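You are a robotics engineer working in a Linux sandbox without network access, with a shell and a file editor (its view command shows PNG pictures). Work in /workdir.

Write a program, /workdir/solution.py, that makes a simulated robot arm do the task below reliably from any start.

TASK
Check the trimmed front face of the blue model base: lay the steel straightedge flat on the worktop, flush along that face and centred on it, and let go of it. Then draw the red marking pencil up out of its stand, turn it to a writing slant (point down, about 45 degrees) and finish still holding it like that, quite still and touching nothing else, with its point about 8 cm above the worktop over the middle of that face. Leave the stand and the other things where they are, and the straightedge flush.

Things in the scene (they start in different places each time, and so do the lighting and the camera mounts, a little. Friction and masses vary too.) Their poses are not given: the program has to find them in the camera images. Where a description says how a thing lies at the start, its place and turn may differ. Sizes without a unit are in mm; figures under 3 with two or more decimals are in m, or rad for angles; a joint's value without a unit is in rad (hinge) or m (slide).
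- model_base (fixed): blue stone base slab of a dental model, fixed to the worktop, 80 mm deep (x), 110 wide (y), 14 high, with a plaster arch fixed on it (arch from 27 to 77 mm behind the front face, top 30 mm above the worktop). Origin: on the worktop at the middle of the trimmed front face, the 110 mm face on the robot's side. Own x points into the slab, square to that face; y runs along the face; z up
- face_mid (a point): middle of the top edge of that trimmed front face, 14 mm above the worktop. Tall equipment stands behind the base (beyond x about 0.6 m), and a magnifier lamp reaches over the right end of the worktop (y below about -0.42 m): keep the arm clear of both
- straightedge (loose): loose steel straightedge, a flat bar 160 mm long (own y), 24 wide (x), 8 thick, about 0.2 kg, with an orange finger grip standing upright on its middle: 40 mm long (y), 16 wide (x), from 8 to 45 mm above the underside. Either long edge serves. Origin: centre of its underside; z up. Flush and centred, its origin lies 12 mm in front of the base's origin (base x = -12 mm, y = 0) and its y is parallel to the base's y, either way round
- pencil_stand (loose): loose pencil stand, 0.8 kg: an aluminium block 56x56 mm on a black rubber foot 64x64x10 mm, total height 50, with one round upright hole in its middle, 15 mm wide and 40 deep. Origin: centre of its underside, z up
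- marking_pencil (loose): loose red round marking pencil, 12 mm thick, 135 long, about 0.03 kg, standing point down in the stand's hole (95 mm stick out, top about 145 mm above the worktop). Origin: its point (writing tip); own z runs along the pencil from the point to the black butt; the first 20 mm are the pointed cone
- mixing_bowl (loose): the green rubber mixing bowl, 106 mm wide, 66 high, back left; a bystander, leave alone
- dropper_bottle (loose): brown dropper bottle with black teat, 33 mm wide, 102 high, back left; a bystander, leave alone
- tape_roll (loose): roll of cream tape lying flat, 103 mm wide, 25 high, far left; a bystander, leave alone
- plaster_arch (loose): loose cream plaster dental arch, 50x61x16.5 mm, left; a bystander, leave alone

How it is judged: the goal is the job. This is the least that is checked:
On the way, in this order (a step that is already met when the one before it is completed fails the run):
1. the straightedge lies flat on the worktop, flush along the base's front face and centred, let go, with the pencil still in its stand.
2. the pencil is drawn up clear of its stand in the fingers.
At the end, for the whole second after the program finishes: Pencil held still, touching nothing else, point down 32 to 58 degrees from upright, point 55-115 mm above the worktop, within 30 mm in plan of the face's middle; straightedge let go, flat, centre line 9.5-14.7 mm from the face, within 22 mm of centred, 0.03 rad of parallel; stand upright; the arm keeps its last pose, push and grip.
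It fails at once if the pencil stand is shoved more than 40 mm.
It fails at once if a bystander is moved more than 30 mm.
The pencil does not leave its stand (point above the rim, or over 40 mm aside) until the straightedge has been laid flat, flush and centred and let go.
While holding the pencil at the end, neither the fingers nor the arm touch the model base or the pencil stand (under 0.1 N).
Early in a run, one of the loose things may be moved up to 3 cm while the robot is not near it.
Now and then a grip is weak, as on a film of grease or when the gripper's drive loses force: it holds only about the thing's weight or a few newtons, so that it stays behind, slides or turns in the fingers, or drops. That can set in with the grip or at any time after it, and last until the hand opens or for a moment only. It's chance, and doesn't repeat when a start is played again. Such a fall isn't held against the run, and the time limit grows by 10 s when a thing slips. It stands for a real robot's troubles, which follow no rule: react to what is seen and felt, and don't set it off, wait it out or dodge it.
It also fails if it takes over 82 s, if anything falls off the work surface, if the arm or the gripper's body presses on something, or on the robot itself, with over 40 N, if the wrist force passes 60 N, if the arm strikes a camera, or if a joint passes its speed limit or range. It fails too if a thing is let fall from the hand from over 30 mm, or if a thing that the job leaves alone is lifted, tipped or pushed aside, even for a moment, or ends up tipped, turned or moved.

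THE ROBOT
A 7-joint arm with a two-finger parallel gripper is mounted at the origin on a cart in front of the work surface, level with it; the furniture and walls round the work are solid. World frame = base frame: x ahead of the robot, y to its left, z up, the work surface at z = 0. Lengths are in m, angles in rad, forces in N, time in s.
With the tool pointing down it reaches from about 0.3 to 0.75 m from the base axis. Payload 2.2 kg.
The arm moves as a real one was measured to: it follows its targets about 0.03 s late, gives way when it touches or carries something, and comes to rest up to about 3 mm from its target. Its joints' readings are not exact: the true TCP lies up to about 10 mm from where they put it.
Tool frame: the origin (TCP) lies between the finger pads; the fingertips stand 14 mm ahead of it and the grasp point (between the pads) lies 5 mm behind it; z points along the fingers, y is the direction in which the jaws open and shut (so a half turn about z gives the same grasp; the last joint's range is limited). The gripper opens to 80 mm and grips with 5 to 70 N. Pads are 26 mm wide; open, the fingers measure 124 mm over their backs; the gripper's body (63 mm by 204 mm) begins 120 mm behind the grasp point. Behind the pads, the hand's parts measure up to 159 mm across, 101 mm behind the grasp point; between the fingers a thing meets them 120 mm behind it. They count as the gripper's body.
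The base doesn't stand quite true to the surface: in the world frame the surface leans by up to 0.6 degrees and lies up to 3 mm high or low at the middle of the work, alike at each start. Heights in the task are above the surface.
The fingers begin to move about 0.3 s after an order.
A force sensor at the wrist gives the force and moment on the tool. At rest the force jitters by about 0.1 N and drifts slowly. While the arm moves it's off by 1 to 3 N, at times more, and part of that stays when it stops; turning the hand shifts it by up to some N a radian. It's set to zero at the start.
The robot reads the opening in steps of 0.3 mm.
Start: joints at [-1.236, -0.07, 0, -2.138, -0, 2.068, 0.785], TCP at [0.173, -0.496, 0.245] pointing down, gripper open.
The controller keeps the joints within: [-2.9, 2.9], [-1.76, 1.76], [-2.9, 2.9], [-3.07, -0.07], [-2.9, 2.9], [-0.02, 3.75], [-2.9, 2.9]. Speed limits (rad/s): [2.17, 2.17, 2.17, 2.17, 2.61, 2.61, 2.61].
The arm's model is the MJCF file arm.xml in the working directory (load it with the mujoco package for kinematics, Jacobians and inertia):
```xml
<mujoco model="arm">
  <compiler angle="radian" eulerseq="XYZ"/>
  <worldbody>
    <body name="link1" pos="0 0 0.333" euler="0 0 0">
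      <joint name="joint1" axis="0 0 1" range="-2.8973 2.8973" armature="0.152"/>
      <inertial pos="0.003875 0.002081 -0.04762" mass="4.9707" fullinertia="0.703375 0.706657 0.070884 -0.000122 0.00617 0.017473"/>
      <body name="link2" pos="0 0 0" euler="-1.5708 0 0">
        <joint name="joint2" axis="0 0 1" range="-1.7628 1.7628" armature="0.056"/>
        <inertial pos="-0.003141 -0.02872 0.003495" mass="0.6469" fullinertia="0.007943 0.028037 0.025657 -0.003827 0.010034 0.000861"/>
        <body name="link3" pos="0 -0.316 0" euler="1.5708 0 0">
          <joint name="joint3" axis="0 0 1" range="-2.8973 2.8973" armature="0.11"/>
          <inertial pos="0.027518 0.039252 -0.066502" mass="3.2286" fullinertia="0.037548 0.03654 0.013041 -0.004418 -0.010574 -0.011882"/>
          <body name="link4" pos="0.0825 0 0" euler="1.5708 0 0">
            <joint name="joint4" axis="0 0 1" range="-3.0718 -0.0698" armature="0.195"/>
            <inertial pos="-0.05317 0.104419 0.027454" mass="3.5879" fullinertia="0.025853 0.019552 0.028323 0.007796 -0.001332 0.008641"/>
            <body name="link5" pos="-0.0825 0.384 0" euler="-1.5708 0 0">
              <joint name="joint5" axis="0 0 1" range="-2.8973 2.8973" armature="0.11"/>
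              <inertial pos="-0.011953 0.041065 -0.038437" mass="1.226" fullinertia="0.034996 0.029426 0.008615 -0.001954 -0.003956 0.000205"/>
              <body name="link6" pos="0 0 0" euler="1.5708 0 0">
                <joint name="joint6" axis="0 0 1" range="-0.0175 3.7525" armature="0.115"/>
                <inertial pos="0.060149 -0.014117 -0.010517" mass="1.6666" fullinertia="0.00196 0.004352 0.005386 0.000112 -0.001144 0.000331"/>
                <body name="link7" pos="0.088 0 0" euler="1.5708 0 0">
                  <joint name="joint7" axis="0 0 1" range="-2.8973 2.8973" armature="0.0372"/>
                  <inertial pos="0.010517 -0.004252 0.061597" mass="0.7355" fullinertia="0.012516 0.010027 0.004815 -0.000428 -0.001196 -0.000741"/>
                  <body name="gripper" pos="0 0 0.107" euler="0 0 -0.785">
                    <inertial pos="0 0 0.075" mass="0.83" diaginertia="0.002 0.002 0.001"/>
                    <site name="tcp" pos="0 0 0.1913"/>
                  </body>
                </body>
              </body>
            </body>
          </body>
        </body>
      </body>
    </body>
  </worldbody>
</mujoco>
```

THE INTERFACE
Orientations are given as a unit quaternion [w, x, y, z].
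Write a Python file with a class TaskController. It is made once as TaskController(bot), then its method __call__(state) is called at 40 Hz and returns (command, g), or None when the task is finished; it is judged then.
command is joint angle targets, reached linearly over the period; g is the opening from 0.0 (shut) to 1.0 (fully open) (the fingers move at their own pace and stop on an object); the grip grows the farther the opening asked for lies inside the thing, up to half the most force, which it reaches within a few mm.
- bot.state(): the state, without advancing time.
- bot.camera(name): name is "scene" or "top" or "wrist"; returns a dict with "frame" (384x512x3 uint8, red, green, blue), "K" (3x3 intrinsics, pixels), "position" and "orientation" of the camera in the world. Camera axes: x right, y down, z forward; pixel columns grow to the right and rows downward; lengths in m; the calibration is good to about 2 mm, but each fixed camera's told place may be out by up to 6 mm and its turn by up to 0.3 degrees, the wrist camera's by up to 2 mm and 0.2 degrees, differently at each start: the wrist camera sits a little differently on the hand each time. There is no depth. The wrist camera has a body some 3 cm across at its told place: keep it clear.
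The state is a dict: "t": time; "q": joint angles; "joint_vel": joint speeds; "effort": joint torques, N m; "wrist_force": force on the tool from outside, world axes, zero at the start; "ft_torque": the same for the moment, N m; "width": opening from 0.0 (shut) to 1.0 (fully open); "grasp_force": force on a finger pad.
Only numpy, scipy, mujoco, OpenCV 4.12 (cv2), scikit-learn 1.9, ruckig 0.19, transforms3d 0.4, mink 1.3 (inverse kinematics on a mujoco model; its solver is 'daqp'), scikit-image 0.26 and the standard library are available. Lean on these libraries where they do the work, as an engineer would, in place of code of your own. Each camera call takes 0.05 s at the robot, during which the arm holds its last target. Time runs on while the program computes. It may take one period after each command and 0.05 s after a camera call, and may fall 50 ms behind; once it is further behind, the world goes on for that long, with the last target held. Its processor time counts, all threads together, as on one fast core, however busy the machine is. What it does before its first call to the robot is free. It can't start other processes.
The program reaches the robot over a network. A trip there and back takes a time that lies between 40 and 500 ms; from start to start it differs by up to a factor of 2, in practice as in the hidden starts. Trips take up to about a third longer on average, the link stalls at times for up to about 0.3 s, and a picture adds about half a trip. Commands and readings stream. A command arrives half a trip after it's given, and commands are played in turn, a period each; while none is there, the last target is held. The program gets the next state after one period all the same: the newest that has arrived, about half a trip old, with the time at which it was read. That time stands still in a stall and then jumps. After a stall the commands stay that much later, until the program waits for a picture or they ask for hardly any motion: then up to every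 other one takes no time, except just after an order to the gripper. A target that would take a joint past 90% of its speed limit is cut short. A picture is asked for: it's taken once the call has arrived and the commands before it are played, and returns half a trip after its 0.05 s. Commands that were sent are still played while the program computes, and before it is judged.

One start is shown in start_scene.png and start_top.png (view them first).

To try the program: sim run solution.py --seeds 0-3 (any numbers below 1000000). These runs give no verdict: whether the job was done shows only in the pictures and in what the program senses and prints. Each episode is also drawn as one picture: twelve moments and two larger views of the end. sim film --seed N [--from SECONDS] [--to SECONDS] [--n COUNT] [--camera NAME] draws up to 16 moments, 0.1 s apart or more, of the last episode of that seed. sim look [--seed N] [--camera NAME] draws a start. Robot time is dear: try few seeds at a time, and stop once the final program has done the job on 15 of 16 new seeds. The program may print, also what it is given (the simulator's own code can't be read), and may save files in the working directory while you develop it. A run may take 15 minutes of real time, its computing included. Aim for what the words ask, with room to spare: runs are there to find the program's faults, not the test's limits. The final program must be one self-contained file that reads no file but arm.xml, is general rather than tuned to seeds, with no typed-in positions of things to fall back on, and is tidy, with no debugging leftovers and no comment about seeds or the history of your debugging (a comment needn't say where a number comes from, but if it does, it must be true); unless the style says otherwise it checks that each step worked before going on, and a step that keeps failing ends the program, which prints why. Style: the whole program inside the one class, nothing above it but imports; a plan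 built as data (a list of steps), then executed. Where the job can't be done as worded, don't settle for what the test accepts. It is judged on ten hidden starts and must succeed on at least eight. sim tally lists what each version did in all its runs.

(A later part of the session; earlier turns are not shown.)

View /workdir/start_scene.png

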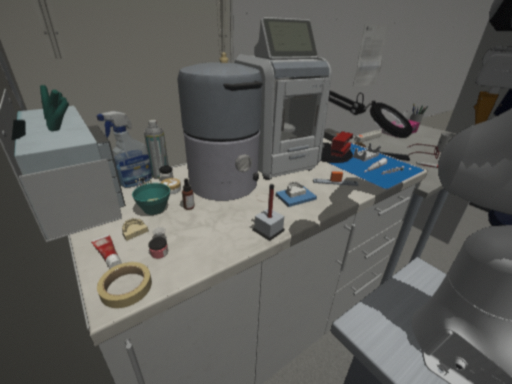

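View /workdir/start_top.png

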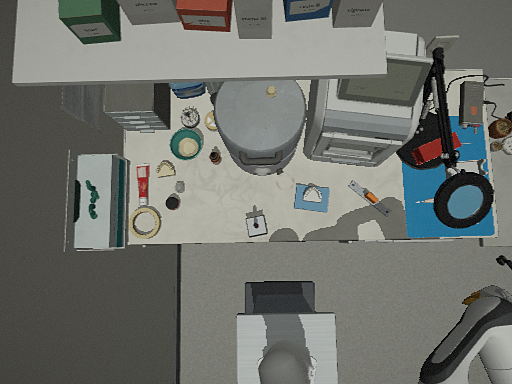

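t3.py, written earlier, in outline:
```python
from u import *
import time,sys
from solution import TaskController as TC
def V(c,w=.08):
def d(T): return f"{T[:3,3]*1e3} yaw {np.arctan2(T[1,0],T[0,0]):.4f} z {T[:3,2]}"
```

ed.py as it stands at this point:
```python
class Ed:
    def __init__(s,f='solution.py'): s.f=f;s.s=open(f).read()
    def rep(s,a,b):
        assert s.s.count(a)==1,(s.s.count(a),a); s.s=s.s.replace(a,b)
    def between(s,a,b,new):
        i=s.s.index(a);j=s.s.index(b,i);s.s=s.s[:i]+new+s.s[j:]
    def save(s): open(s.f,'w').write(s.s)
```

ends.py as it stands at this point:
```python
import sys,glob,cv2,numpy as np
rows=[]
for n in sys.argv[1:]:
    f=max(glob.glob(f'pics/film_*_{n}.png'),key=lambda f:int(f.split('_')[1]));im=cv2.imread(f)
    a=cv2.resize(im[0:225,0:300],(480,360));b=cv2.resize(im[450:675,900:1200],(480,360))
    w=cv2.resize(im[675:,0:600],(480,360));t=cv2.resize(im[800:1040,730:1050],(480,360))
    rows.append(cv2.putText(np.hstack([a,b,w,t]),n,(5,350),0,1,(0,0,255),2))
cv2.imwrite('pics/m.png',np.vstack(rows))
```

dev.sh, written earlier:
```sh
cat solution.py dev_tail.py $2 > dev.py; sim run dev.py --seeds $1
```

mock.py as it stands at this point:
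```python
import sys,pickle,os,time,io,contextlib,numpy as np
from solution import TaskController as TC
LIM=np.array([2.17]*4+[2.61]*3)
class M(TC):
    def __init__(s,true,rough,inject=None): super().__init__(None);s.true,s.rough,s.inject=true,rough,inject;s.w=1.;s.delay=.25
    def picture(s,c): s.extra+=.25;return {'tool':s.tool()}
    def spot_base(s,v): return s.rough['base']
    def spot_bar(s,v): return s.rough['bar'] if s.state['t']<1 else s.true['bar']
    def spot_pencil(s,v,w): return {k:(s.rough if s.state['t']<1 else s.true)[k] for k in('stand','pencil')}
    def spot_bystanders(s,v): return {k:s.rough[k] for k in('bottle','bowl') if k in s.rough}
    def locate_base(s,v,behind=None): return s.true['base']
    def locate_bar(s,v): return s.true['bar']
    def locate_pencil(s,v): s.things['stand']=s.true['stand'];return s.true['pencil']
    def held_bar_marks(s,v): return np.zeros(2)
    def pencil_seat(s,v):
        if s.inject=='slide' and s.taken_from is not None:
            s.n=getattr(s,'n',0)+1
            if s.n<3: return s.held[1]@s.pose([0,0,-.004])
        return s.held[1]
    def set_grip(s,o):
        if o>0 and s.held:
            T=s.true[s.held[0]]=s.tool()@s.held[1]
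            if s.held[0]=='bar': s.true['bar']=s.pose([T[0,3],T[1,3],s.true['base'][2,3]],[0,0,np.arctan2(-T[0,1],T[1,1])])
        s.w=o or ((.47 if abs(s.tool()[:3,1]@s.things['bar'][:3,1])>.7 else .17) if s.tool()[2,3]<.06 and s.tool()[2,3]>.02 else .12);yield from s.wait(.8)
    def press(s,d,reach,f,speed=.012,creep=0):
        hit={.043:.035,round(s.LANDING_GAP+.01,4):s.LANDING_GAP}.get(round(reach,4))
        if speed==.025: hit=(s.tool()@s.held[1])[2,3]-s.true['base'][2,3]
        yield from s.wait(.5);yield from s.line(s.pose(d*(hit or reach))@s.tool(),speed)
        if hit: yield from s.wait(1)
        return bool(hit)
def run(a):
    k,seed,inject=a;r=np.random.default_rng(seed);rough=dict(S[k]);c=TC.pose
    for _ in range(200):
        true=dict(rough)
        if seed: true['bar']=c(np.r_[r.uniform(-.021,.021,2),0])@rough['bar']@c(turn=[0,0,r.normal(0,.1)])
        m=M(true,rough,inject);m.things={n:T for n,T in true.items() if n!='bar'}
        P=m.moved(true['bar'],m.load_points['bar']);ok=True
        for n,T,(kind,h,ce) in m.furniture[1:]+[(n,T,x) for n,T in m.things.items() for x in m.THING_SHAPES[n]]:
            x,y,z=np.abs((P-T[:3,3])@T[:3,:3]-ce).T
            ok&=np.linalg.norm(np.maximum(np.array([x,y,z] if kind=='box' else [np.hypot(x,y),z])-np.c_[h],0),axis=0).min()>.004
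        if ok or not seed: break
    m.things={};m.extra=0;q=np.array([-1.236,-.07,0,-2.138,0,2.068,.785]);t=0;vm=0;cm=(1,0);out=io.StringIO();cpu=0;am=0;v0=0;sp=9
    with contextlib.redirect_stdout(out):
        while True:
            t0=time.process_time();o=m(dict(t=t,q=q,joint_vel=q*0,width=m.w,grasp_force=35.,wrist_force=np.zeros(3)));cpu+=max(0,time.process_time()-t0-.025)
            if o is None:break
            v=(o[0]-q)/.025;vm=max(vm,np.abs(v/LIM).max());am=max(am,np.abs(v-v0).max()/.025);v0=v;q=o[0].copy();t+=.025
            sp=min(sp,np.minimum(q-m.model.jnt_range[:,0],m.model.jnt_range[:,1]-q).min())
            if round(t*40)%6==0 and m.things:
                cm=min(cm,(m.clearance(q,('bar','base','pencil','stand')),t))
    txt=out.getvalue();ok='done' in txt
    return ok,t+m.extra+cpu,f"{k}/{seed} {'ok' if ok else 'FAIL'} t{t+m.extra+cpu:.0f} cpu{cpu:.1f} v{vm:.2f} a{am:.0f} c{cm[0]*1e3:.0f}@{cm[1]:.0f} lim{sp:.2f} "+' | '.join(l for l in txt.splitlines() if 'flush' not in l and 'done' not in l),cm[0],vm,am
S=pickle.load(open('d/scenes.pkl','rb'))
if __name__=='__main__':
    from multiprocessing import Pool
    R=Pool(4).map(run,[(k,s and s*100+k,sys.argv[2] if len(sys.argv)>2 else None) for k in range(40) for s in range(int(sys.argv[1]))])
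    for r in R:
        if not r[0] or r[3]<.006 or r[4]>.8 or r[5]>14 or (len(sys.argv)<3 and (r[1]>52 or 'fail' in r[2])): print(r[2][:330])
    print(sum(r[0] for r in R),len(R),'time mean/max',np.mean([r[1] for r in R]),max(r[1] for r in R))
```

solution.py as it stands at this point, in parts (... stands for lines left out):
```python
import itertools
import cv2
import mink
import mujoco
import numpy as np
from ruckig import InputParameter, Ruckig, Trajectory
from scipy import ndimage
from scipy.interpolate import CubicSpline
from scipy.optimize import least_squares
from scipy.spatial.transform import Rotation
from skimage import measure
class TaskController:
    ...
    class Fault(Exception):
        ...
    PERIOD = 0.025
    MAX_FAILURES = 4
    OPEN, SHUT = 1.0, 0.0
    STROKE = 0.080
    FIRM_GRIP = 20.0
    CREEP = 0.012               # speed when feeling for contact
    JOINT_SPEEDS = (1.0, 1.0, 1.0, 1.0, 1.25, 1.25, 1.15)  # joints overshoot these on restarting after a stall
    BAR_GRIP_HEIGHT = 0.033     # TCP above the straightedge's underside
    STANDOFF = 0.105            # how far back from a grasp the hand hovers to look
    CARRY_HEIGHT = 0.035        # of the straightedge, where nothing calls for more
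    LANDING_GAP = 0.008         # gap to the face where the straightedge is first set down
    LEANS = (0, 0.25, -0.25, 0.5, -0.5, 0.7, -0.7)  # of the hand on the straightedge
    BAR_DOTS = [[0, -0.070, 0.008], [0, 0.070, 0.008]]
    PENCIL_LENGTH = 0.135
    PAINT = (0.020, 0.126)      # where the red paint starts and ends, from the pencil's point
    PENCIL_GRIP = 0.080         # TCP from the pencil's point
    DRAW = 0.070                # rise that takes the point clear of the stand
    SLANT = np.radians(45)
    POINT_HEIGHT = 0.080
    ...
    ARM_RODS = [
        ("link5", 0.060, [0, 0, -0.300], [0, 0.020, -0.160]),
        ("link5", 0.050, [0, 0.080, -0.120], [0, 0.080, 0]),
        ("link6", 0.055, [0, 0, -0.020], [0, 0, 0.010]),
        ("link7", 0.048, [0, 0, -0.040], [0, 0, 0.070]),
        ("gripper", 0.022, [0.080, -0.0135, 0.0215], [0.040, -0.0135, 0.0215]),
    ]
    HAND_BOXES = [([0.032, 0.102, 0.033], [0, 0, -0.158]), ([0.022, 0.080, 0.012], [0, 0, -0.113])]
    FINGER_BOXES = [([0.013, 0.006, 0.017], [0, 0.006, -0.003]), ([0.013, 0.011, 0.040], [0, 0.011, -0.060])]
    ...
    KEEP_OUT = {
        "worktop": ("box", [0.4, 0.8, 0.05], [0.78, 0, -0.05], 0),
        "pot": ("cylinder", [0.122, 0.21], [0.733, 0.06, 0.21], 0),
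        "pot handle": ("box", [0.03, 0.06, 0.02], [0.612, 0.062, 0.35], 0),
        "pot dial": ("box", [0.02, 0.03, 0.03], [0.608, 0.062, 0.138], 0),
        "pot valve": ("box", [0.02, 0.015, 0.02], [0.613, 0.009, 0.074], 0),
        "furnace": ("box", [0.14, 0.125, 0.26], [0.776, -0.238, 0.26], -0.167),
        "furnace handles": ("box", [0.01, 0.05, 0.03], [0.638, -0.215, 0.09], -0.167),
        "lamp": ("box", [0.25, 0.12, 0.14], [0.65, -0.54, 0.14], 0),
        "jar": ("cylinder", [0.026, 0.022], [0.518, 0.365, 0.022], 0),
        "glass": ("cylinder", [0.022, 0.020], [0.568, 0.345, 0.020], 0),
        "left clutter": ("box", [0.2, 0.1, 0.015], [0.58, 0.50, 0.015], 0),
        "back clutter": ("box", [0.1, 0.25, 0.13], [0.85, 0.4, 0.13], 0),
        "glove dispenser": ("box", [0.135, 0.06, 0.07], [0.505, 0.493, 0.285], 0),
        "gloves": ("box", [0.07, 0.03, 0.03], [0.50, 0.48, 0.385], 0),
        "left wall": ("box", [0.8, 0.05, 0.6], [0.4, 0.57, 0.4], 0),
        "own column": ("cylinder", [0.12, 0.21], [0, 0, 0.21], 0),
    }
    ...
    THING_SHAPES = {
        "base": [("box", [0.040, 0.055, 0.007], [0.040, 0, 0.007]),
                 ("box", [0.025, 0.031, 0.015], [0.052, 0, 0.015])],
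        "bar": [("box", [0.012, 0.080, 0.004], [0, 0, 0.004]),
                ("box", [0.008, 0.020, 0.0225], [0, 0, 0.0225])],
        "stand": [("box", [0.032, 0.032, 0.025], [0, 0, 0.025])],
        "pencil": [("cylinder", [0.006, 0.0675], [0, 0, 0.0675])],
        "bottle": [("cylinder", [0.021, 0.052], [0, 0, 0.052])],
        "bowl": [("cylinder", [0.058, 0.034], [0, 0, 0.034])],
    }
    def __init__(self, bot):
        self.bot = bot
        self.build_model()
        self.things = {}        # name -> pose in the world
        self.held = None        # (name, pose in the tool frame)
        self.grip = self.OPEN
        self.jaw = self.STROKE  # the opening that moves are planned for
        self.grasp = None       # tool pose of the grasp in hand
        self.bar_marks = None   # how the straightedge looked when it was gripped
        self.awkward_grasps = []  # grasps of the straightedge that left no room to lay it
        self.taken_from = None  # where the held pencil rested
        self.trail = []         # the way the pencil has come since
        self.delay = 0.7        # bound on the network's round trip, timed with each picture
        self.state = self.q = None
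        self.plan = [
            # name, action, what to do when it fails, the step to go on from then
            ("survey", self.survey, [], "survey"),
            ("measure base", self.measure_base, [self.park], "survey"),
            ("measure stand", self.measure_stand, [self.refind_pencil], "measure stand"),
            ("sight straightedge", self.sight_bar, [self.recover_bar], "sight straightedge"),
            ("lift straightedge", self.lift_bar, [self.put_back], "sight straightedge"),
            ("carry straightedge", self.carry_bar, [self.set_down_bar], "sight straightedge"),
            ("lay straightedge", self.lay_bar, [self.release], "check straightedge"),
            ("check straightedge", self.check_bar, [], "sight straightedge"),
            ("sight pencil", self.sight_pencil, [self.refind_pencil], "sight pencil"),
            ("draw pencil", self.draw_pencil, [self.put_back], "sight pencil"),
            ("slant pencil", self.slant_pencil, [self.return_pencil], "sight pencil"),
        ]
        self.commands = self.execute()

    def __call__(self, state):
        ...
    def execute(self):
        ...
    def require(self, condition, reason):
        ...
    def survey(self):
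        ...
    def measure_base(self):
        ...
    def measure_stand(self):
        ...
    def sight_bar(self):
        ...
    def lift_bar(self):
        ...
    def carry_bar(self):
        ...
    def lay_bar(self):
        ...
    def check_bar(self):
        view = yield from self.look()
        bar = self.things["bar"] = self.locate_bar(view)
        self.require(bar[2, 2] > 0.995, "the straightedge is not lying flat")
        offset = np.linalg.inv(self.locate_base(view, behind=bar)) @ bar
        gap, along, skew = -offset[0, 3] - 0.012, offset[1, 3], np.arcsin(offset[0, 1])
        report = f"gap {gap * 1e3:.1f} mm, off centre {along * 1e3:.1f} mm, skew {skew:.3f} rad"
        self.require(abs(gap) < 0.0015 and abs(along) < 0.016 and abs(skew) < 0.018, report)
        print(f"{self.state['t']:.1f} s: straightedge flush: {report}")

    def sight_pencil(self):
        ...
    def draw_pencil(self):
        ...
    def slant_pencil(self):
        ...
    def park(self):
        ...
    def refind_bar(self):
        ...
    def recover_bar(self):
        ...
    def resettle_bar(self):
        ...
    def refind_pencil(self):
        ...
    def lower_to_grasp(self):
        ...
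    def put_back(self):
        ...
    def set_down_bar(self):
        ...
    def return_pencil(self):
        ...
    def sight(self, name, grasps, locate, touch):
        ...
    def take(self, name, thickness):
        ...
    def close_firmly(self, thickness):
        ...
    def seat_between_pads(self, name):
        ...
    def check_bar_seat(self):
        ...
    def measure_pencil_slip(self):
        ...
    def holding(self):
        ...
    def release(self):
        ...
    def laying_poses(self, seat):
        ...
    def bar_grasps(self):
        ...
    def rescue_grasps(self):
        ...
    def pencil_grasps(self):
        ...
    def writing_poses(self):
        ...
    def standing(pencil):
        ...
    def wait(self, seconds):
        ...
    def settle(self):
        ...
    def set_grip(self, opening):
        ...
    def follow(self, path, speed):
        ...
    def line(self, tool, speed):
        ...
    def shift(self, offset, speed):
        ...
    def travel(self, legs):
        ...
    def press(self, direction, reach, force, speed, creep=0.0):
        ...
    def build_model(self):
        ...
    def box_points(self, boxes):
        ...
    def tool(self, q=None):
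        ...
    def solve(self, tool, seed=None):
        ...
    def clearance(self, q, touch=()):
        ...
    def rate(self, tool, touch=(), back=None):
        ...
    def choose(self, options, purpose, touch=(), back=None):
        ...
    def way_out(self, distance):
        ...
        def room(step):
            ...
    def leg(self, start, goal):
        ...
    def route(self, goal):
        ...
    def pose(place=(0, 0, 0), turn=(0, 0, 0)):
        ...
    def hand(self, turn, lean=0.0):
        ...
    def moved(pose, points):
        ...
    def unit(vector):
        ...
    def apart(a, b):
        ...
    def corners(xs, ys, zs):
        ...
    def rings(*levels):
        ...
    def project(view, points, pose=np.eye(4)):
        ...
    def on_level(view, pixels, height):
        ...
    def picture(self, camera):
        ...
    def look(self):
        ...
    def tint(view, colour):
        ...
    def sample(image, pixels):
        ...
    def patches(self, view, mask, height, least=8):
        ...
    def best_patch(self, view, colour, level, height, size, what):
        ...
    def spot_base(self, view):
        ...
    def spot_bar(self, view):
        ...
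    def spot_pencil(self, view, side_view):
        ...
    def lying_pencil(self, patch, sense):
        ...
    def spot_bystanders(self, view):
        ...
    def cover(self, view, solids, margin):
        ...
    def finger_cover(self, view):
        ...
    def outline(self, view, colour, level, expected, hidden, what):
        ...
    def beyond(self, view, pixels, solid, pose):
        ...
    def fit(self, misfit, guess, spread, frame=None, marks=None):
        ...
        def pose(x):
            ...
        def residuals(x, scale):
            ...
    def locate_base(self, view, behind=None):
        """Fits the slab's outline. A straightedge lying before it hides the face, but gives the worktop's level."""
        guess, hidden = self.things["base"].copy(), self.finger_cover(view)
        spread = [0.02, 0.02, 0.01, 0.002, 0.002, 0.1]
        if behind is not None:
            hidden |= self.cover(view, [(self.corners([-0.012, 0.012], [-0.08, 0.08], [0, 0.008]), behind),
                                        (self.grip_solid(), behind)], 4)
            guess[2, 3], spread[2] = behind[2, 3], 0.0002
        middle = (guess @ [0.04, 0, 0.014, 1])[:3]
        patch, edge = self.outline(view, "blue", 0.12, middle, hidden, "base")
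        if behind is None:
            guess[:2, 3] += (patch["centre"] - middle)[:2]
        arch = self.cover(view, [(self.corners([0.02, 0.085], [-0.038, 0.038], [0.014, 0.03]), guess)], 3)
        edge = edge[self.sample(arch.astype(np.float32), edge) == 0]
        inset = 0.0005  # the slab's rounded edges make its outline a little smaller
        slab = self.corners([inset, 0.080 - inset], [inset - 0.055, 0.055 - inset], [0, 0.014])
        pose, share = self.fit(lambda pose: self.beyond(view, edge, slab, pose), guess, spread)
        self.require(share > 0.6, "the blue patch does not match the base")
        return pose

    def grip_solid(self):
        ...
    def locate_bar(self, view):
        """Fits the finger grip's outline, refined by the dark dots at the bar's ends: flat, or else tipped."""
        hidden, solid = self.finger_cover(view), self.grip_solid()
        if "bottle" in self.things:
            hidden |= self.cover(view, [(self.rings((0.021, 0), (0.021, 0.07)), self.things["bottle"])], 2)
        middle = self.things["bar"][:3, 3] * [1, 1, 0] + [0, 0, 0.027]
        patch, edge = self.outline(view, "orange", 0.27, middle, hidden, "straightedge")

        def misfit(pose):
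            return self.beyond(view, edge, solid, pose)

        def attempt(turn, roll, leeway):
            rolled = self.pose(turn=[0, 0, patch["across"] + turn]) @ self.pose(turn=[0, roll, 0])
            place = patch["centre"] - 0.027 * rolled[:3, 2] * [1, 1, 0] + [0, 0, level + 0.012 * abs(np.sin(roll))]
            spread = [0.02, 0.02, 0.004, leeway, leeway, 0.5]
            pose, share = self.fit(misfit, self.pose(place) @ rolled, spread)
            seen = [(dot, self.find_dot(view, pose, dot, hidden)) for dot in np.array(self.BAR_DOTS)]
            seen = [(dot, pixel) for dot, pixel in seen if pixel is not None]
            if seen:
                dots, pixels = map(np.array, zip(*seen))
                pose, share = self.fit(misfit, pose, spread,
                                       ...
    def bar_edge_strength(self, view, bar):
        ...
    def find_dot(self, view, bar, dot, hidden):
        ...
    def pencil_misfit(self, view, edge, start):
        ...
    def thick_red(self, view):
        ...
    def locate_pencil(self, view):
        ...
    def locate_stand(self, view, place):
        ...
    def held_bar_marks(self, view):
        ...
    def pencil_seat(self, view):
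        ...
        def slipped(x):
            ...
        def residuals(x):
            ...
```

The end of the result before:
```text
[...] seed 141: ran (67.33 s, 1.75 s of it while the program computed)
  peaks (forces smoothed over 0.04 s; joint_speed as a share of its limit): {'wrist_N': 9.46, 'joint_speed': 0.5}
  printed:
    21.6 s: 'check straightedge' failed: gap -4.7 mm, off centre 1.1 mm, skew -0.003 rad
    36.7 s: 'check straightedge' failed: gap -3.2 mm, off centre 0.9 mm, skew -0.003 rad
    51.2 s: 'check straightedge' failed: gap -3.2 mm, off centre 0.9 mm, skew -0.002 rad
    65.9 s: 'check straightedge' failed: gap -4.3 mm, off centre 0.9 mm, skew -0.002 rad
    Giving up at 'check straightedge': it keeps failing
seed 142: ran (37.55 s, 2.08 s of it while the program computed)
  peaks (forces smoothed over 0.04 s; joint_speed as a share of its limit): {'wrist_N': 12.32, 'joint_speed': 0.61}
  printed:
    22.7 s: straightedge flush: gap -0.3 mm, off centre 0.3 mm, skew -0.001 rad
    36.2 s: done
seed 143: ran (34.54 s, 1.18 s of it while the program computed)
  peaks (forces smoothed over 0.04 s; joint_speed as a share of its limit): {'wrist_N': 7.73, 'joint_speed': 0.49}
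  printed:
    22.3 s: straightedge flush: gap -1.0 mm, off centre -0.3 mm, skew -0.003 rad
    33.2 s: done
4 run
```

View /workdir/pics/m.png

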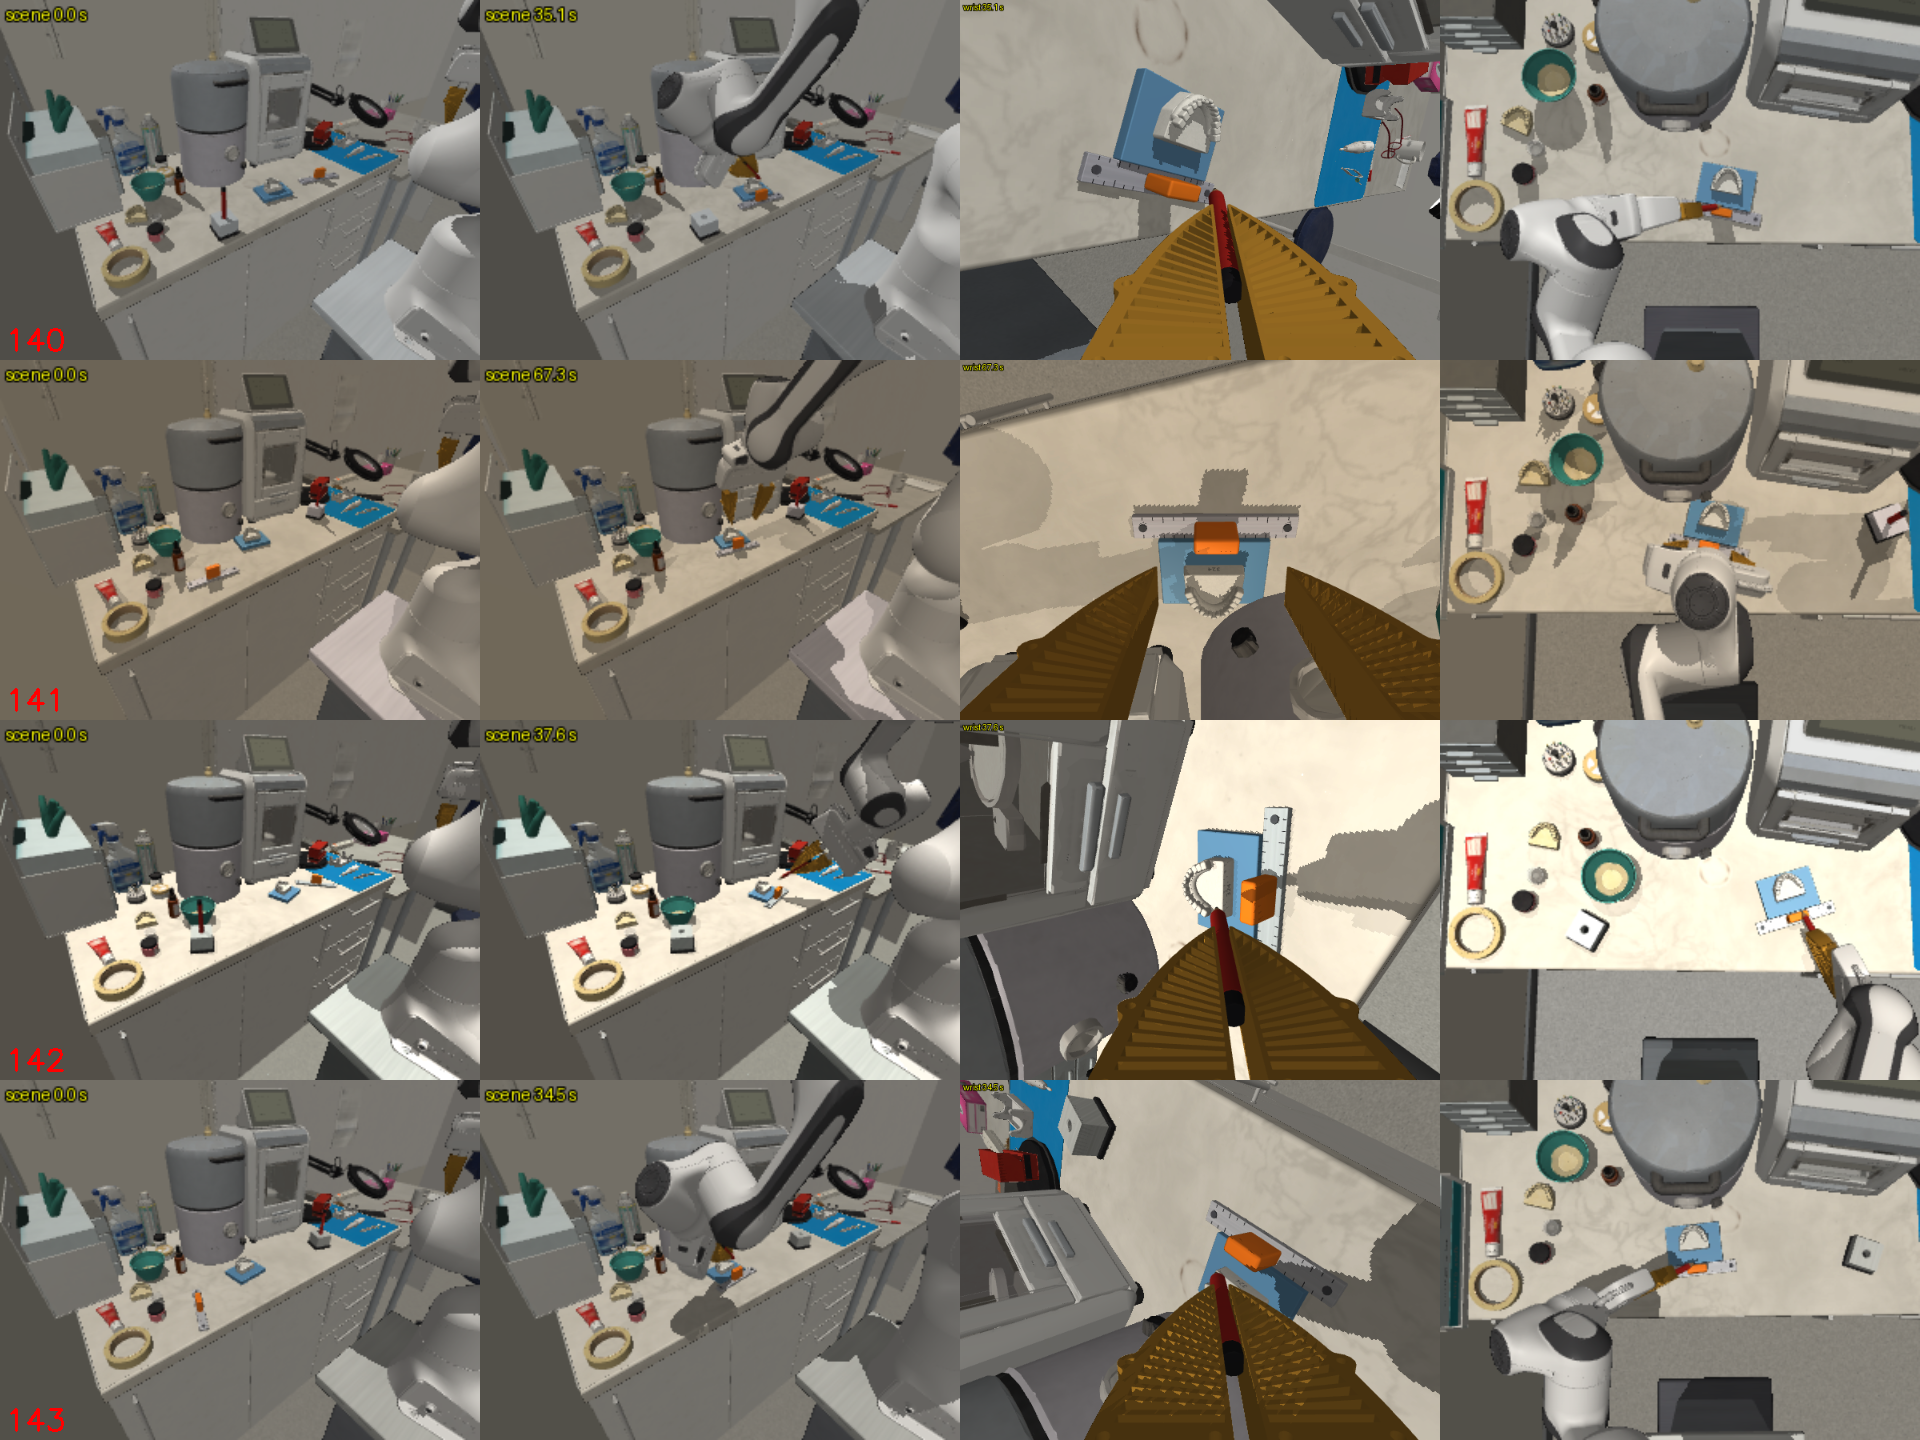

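```bash
cd /workdir && cat > inj_stop.py <<'EOF'

_B2=TaskController
class TaskController(_B2):
    MAX_FAILURES=1
EOF
sh dev.sh 141 inj_stop.py
```

```text
seed 141: ran (23.47 s, 0.68 s of it while the program computed)
  peaks (forces smoothed over 0.04 s; joint_speed as a share of its limit): {'wrist_N': 9.05, 'joint_speed': 0.48}
  printed:
      marks [218.5 157.9 229.3 388.7 229. ] F 35.0
      marks [218.5 157.8 229.3 388.7 228.9] F 35.0
      marks [218.4 157.9 229.4 388.7 229. ] F 35.0
      press [-0. -0. -1.] True 33.6 F [-0.3  0.2  2.4]
      press [ 1.  -0.2 -0. ] True 7.4 F [-2.1  1.8  2.8]
    21.7 s: 'check straightedge' failed: gap -4.5 mm, off centre 1.1 mm, skew -0.003 rad
    Giving up at 'check straightedge': it keeps failing
    id 18054 susur@0.0 mebas@0.4 mesta@4.0 sistr@4.0 listr@7.2 castr@12.1 lastr@14.5 chstr@21.2
seed 141 drawn, picture: /workdir/pics/film_99_141.png
1 run
```

```bash
cd /workdir && cat > t19.py <<'EOF'
from t3 import *
P,L=pickle.load(open('d/r_18054.pkl','rb'))
tag,c,v,th,held,t=[p for p in P if p[0].startswith('check')][0]
v=dict(v,rgb=v['rgb'].astype(np.float32));s.things=dict(th)
E=[];oo=s.outline
def outline(*a): r=oo(*a);E.append(r[1]);return r
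s.outline=outline
b=s.locate_bar(v);B=s.locate_base(v,b);print();print('bar',d(b),'\nexp',d(th['bar']),'\nbase',d(B),'\nwas',d(th['base']));print(np.linalg.inv(B)@b)
o=np.array([160,130]);k=6
im=cv2.resize(v['rgb'][130:290,160:390,::-1].astype(np.uint8),None,fx=k,fy=k,interpolation=cv2.INTER_CUBIC)
f=lambda p:tuple(((p-o+.5)*k).astype(int))
for e in E:
    for p in e: cv2.circle(im,f(p),1,(0,0,255),-1)
for S,T in((s.corners([0,.08],[-.055,.055],[0,.014]),B),(s.corners([-.012,.012],[-.08,.08],[.008]),b),(np.array(s.BAR_DOTS),b)):
    for p in s.project(v,S,T): cv2.drawMarker(im,f(p),(0,255,0),0,14)
cv2.imwrite('pics/m.png',im)
EOF
python t19.py
```

View /workdir/pics/m.png

```text
     share 1.00     share 1.00     share 0.86
bar [516.6283  -3.303    4.3982] yaw -0.2280 z [-0.0088 -0.0001  1.    ] 
exp [516.7966  -4.1225   4.4736] yaw -0.2311 z [0.0032 0.     1.    ] 
base [523.7009  -6.0927   4.3053] yaw -0.2305 z [0.0009 0.0004 1.    ] 
was [529.6796  -7.2249   3.0702] yaw -0.2303 z [ 0.0004 -0.0001  1.    ]
[[ 1.     -0.0025 -0.0093 -0.0075]
 [ 0.0025  1.     -0.0027  0.0011]
 [ 0.0093  0.0027  1.      0.0001]
 [ 0.      0.      0.      1.    ]]
```

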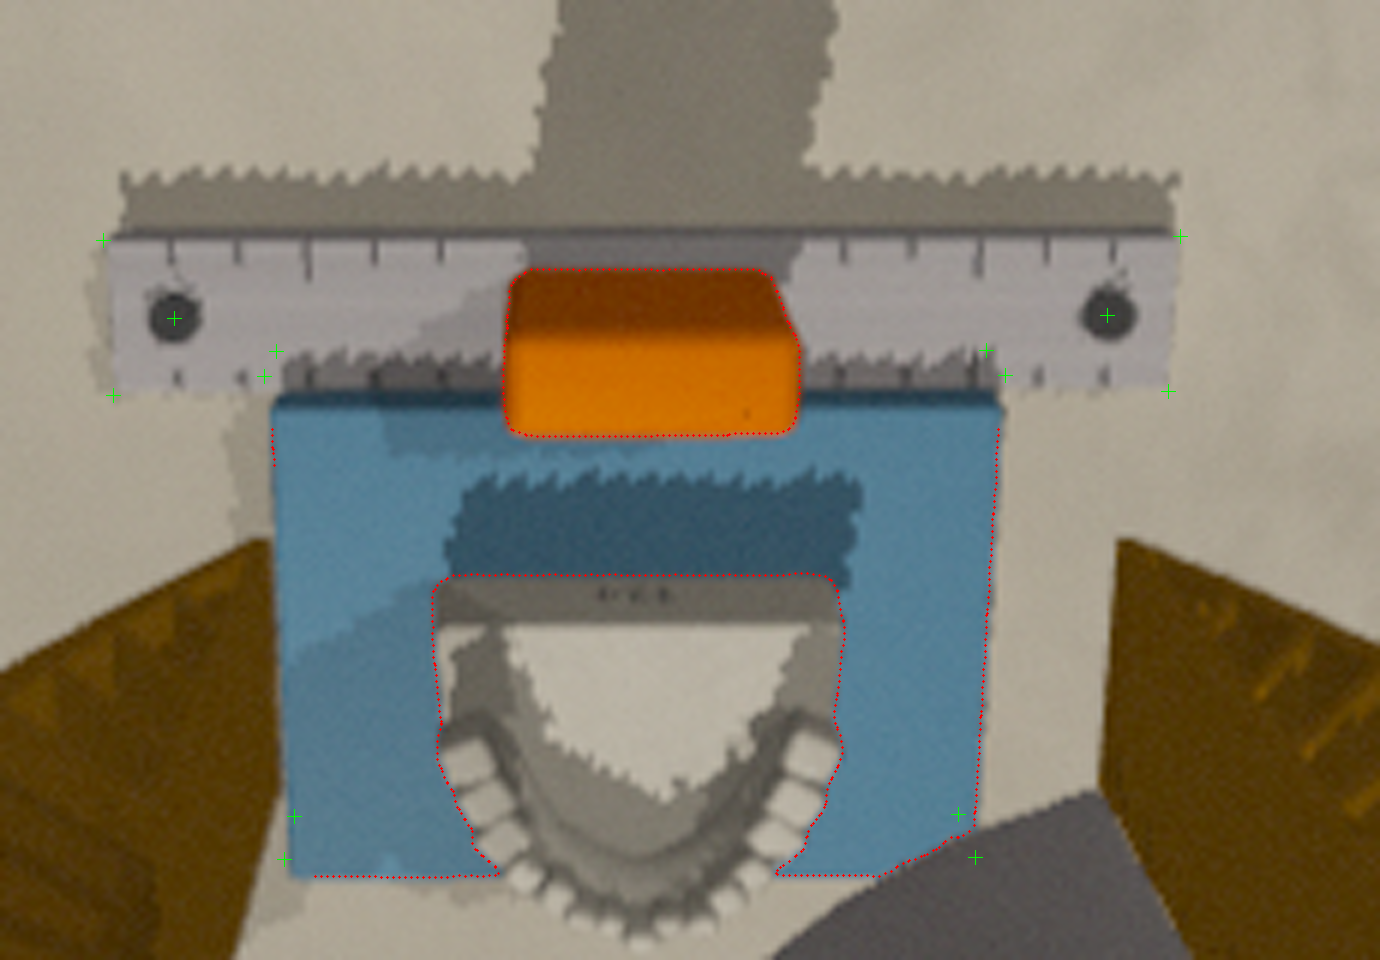

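```bash
cd /workdir && cp solution.py v_final2.py && cat > e_f.py <<'EOF'
from ed import Ed
e=Ed()
e.between('        arch = self.cover(view, [(self.corners([0.02, 0.085]','        inset = 0.0005','''        arch = np.vstack([self.corners([x], [-half, half], [0.014, 0.030])
                          for x, half in ((0.023, 0.035), (0.055, 0.035), (0.070, 0.026), (0.081, 0.012))])
        edge = edge[self.sample(self.cover(view, [(arch, guess)], 2).astype(np.float32), edge) == 0]
''')
e.rep('''        pose, share = self.fit(lambda pose: self.beyond(view, edge, slab, pose), guess, spread)
''','''
        def misfit(pose):
            """Whatever hides part of the slab cuts into its outline, so a miss inwards counts less."""
            beyond = self.beyond(view, edge, slab, pose)
            return np.maximum(beyond, 0.3 * beyond - 0.35)

        pose, share = self.fit(misfit, guess, spread)
''')
e.save()
EOF
python e_f.py; cat > reg3.py <<'EOF'
import glob,importlib,sys;from t3 import *
import v_final2,solution
A,B=v_final2.TaskController(None),solution.TaskController(None)
rng=np.random.default_rng(0);res={0:[],1:[]}
for f in sorted(glob.glob('d/r_*.pkl')):
  P,L=pickle.load(open(f,'rb'));out=[]
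  for i,(tag,c,v,th,held,t) in enumerate(P):
    if c!='wrist' or tag not in('measure base','check straightedge'):continue
    v=dict(v,rgb=v['rgb'].astype(np.float32));r=[]
    for k,m in enumerate((A,B)):
        m.things=dict(th)
        if tag=='measure base': r.append(m.locate_base(v));continue
        b=m.locate_bar(v);base=m.locate_base(v,b);g=lambda T:-(np.linalg.inv(T)@b)[0,3]*1e3-12;out.append('%.1f'%g(base))
        if k==0 and f.endswith('18054.pkl'): continue
        for side in(-1,1):
          for depth in(.006,.012):
            w=dict(v,rgb=v['rgb'].copy());tri=m.project(v,np.array([[.08-depth,side*.056,.014],[.082,side*.03,.014],[.1,side*.03,0],[.1,side*.07,0],[.08-depth,side*.07,0]]),base)
            cv2.fillPoly(w['rgb'],[tri.round().astype(np.int32)],(80,78,80))
            m.things['base']=m.pose([*rng.uniform(-.003,.003,2),0])@th['base']
            try: res[k].append(g(m.locate_base(w,b))-g(base))
            except m.Fault: res[k].append(99)
    if r: out.append('B%s'%((r[1]-r[0])[:3,3]*1e3).round(1))
  print(f[4:-4],' '.join(out))
for k in res: print(k,np.sort(np.abs(res[k]))[-10:].round(1))
EOF
export OMP_NUM_THREADS=1; python reg3.py; python reg2.py | tail -16
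```

```text
15487 B[ 0. -0.  0.] 0.4 0.4
18054 B[ 0.  -0.  -0.1] -4.5 -1.0
19474 B[-0.  0.  0.] -0.8 -0.9
36589 B[0.  0.  0.1] B[0. 0. 0.] B[0. 0. 0.] B[0. 0. 0.]
44880 B[-0.  -0.  -0.1] -0.6 -0.6
52579 
56418 B[-0.  0.  0.]
66554 B[-0.   0.   0.1] -0.2 -0.1
67933 B[-0. -0. -0.] -0.0 0.1
68287 B[0.  0.  0.1] 0.0 0.0
78249 B[0.  0.  0.1]
78589 B[-0.2 -0.  -0.3] -0.1 -0.0
80242 B[0. 0. 0.] -0.5 -0.5
8389 B[-0.1 -0.  -0.2] 0.3 0.3
97950 B[-0.1 -0.  -0.2] -0.5 -0.7
0 [4.1 4.2 4.4 4.6 4.9 4.9 5.3 5.5 6.8 6.9]
1 [0.1 0.1 0.1 0.2 0.2 0.2 0.2 0.3 0.4 0.5]
15487 B1.0 d[-4. -5.  3.]
18054 B0.98 d[ 9. -3.  3.]
19474 B1.0 d[ 7. -2.  1.]
36589 B1.0 d[ -3. -19.   3.] B1.0 d[ -3. -19.   3.] B1.0 d[ -3. -19.   3.] B1.0 d[ -3. -19.   3.]
44880 B1.0 d[-6. -7.  2.]
52579 
56418 B1.0 d[ 4. -3.  3.]
66554 B1.0 d[  4. -13.   3.]
67933 B1.0 d[  0. -10.   4.]
68287 B1.0 d[  0. -15.   4.]
78249 B1.0 d[-0. -1.  3.]
78589 B1.0 d[-6. -6.  1.] [8 sight pencil e3.3] [8 sight pencil e3.3]
80242 B1.0 d[ 1. -4.  2.]
8389 B1.0 d[  3. -13.   2.]
97950 B1.0 d[ -6. -10.   3.]
Counter({'sight straightedge': 186, 'measure base': 102, 'sight pencil': 102, 'check straightedge': 66, 'measure stand': 6, ('sight pencil', 'off'): 2})
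```

```bash
cd /workdir && sed -i 's/self.require(abs(gap) < 0.0015 and/self.require(-0.0025 < gap < 0.0015 and/' solution.py && grep -n "0.0025 < gap" solution.py && md5sum solution.py && sim run solution.py --seeds 141 | grep -v drawn; sim run solution.py --seeds 144-147 | grep -v drawn && python ends.py 144 145 146 147
```

View /workdir/pics/m.png

```text
214:        self.require(-0.0025 < gap < 0.0015 and abs(along) < 0.016 and abs(skew) < 0.018, report)
43225dbb70f905541d1ed565dda06743  solution.py
seed 141: ran (42.3 s, 1.72 s of it while the program computed)
  peaks (forces smoothed over 0.04 s; joint_speed as a share of its limit): {'wrist_N': 9.09, 'joint_speed': 0.51}
  printed:
    21.5 s: straightedge flush: gap -1.0 mm, off centre 1.1 mm, skew -0.003 rad
    21.5 s: 'sight pencil' failed: there is no room to grasp the pencil
    25.8 s: 'sight pencil' failed: there is no room to grasp the pencil
    41.0 s: done
1 run
seed 144: ran (47.73 s, 2.41 s of it while the program computed)
  peaks (forces smoothed over 0.04 s; joint_speed as a share of its limit): {'wrist_N': 8.27, 'joint_speed': 0.49}
  printed:
    32.7 s: straightedge flush: gap -0.3 mm, off centre 0.5 mm, skew -0.005 rad
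    46.4 s: done
seed 145: ran (43.88 s, 1.98 s of it while the program computed)
  peaks (forces smoothed over 0.04 s; joint_speed as a share of its limit): {'wrist_N': 11.12, 'joint_speed': 0.59}
  printed:
    30.2 s: straightedge flush: gap -0.1 mm, off centre -0.0 mm, skew -0.003 rad
    42.5 s: done
seed 146: ran (33.29 s, 1.26 s of it while the program computed)
  peaks (forces smoothed over 0.04 s; joint_speed as a share of its limit): {'wrist_N': 9.46, 'joint_speed': 0.53}
  printed:
    19.1 s: straightedge flush: gap 0.7 mm, off centre -2.1 mm, skew -0.000 rad
    31.9 s: done
seed 147: ran (57.79 s, 2.62 s of it while the program computed)
  peaks (forces smoothed over 0.04 s; joint_speed as a share of its limit): {'wrist_N': 7.93, 'joint_speed': 0.55}
  printed:
    27.7 s: 'lay straightedge' failed: the face was not felt
    30.4 s: 'check straightedge' failed: gap 1.7 mm, off centre 0.1 mm, skew -0.004 rad
    45.7 s: straightedge flush: gap -0.6 mm, off centre 0.5 mm, skew -0.002 rad
    56.4 s: done
4 run
```

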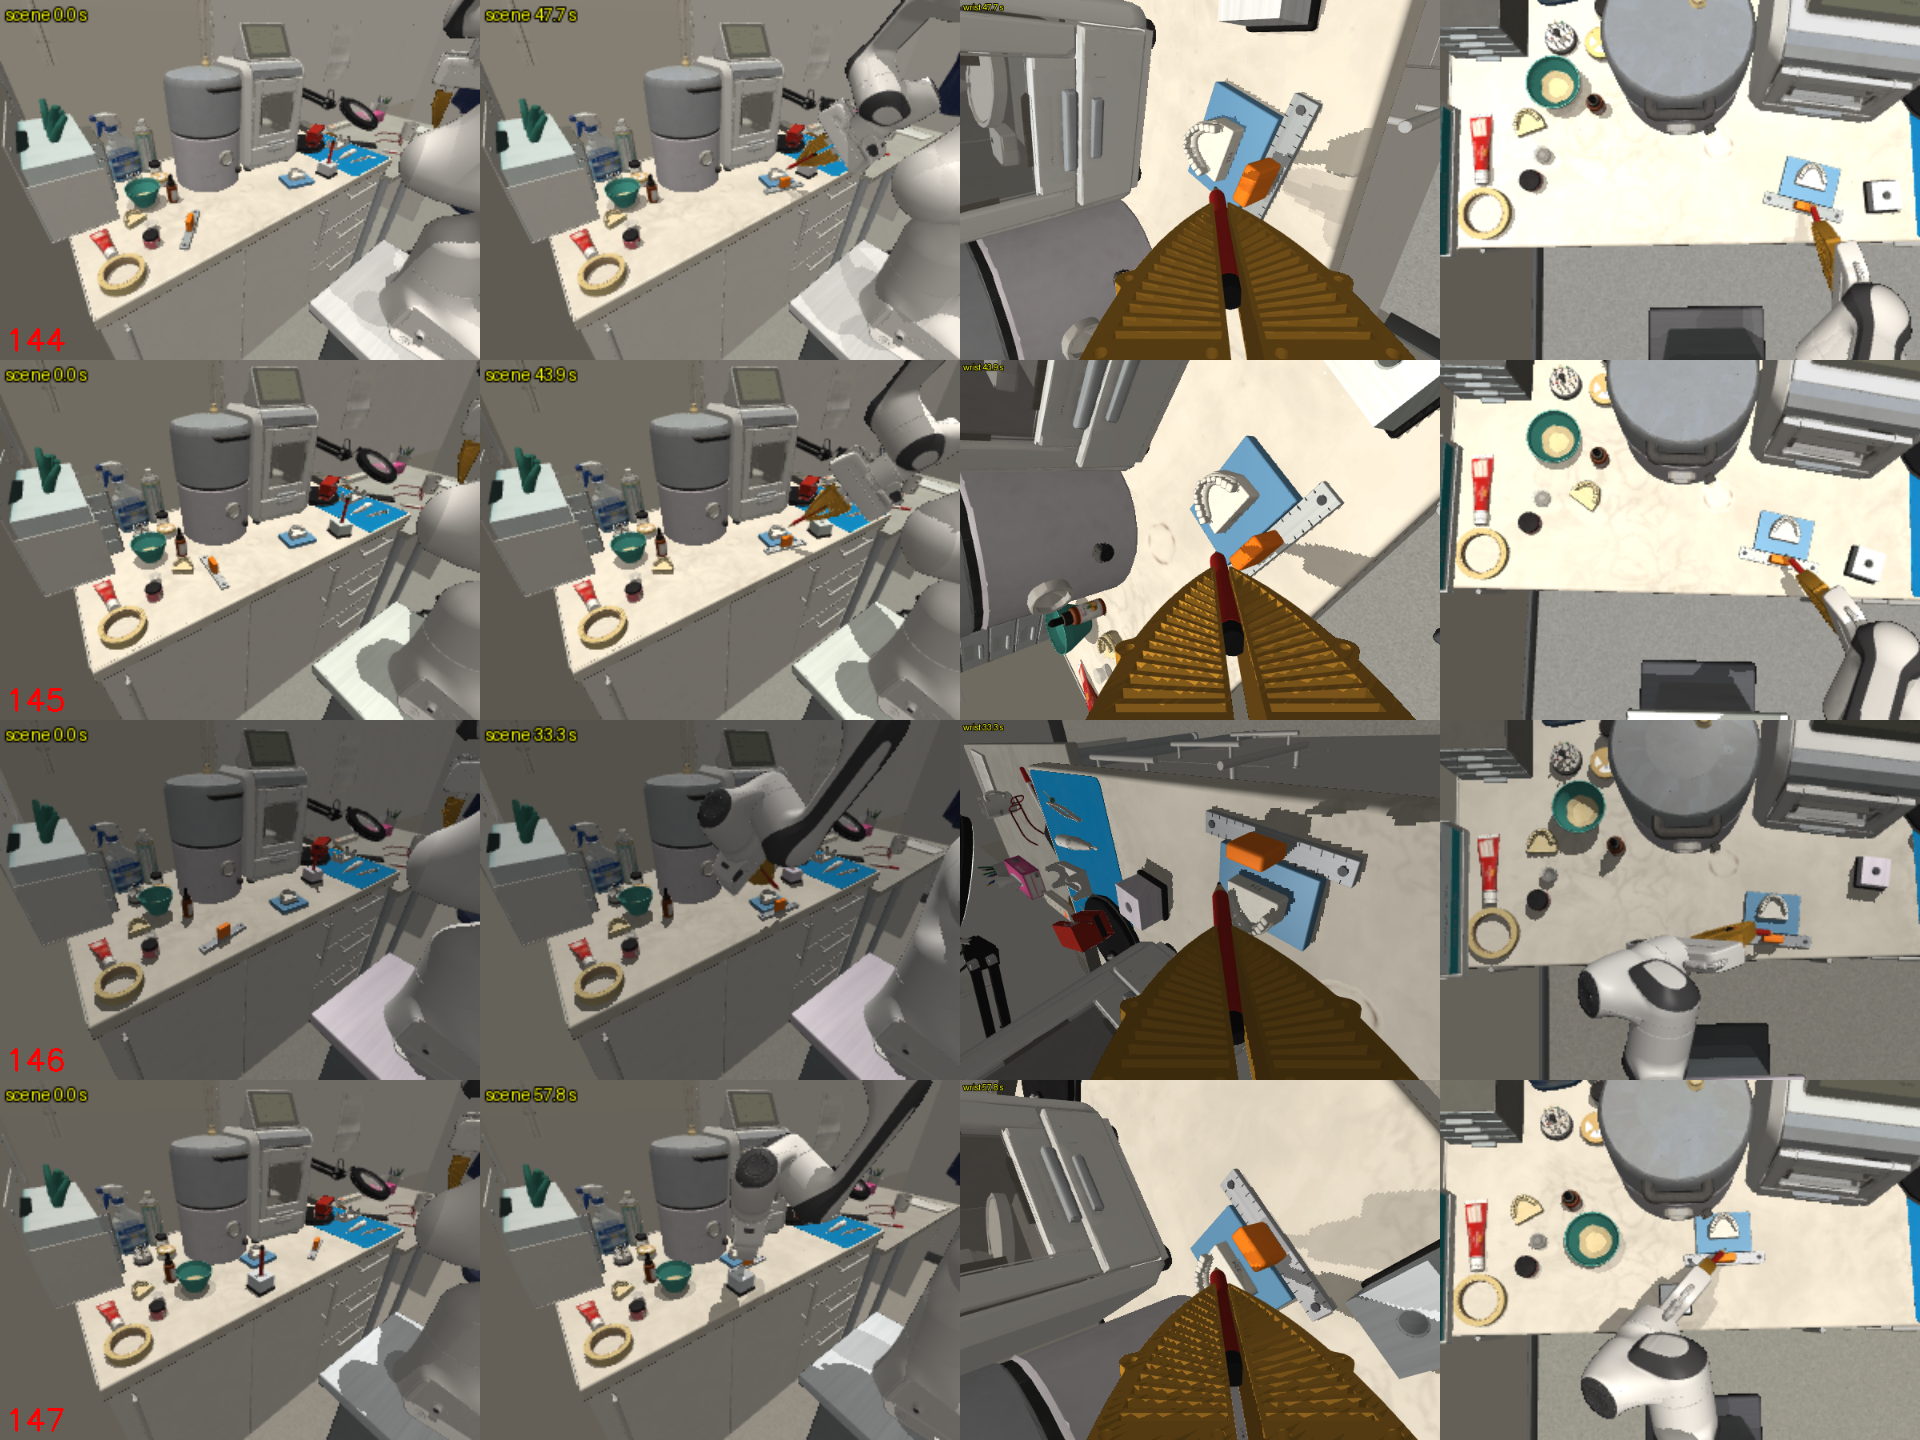

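```bash
cd /workdir && cat > t20.py <<'EOF'
import sys;from t3 import *
import mock,itertools
M=mock.M;exec(open('t14.py').read().split('M=mock.M')[1].split('oc,orr')[0])
Pk,L=pickle.load(open('d/r_18054.pkl','rb'));th=[p for p in Pk if p[0].startswith('check')][0][3]
print({n:T[:3,3].round(3) for n,T in th.items()})
m=M(th,th);m.things=dict(th);m.q=np.array([0,0,0,-2,0,2,0.]);touch=('pencil','stand')
mid=m.pose((th['pencil']@[0,0,.08,1])[:3])
for lean in (0,-.25,-.5,-.75,.25,.5):
    row=[]
    for turn in np.arange(24)*np.pi/12:
        T=mid@m.hand(turn,lean);r=[]
        for X in (T,T@m.pose([0,0,-.105]),m.pose([0,0,.07])@T):
            q=m.solve(X,r[0][1] if r else None);r.append((-1 if q is None else m.clearance(q,touch),q))
        c,q=min(r,key=lambda x:x[0])
        if c>-.004: row.append('%d:%s%s'%(np.degrees(turn)+.1,near(m,q,touch),'!' if abs(q[2])>.9 else ''))
    print(lean,' '.join(row))
S=pickle.load(open('d/scenes.pkl','rb'));print(sorted([tuple(x['stand'][:2,3].round(3).tolist()) for x in S],key=lambda p:p[1])[:10])
EOF
OMP_NUM_THREADS=1 python t20.py
```

```bash
cd /workdir && sim film --seed 141 --from 21 --to 42 --n 12 --camera top
```

```text
{'base': array([ 0.53 , -0.007,  0.003]), 'bar': array([ 0.517, -0.004,  0.004]), 'stand': array([ 0.567, -0.353,  0.003]), 'pencil': array([ 0.567, -0.353,  0.013]), 'bowl': array([0.684, 0.255, 0.003]), 'bottle': array([0.582, 0.262, 0.003])}
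0 60:lamp0 75:furnace0 90:furnace0 105:furnace0 120:furnace0 135:furnace0 150:furnace0 165:lamp0 180:lamp0 195:lamp0 315:lamp-3 330:furnace0
-0.25 90:furnace0 105:furnace0 120:furnace0 135:furnace0 150:lamp0 165:lamp0 180:lamp0 195:lamp0
-0.5 90:furnace0 105:furnace0 120:furnace0 135:furnace2 150:lamp0 165:lamp0 180:lamp0
-0.75 90:furnace0 105:furnace0 120:furnace0 135:furnace1 150:lamp9 165:lamp0 180:lamp0!
0.25 15:furnace-2 30:lamp0 270:furnace0 285:furnace0 300:furnace0 315:furnace0 330:lamp0
0.5 0:lamp0 270:furnace0 285:furnace0 300:furnace0 315:furnace2 330:lamp0 345:lamp0
[(0.546, -0.345), (0.516, -0.336), (0.498, -0.333), (0.525, -0.33), (0.474, -0.321), (0.444, -0.321), (0.465, -0.318), (0.453, -0.309), (0.54, -0.3), (0.501, -0.297)]
```

```text
picture: /workdir/pics/part_3_141.png
```

View /workdir/pics/part_3_141.png

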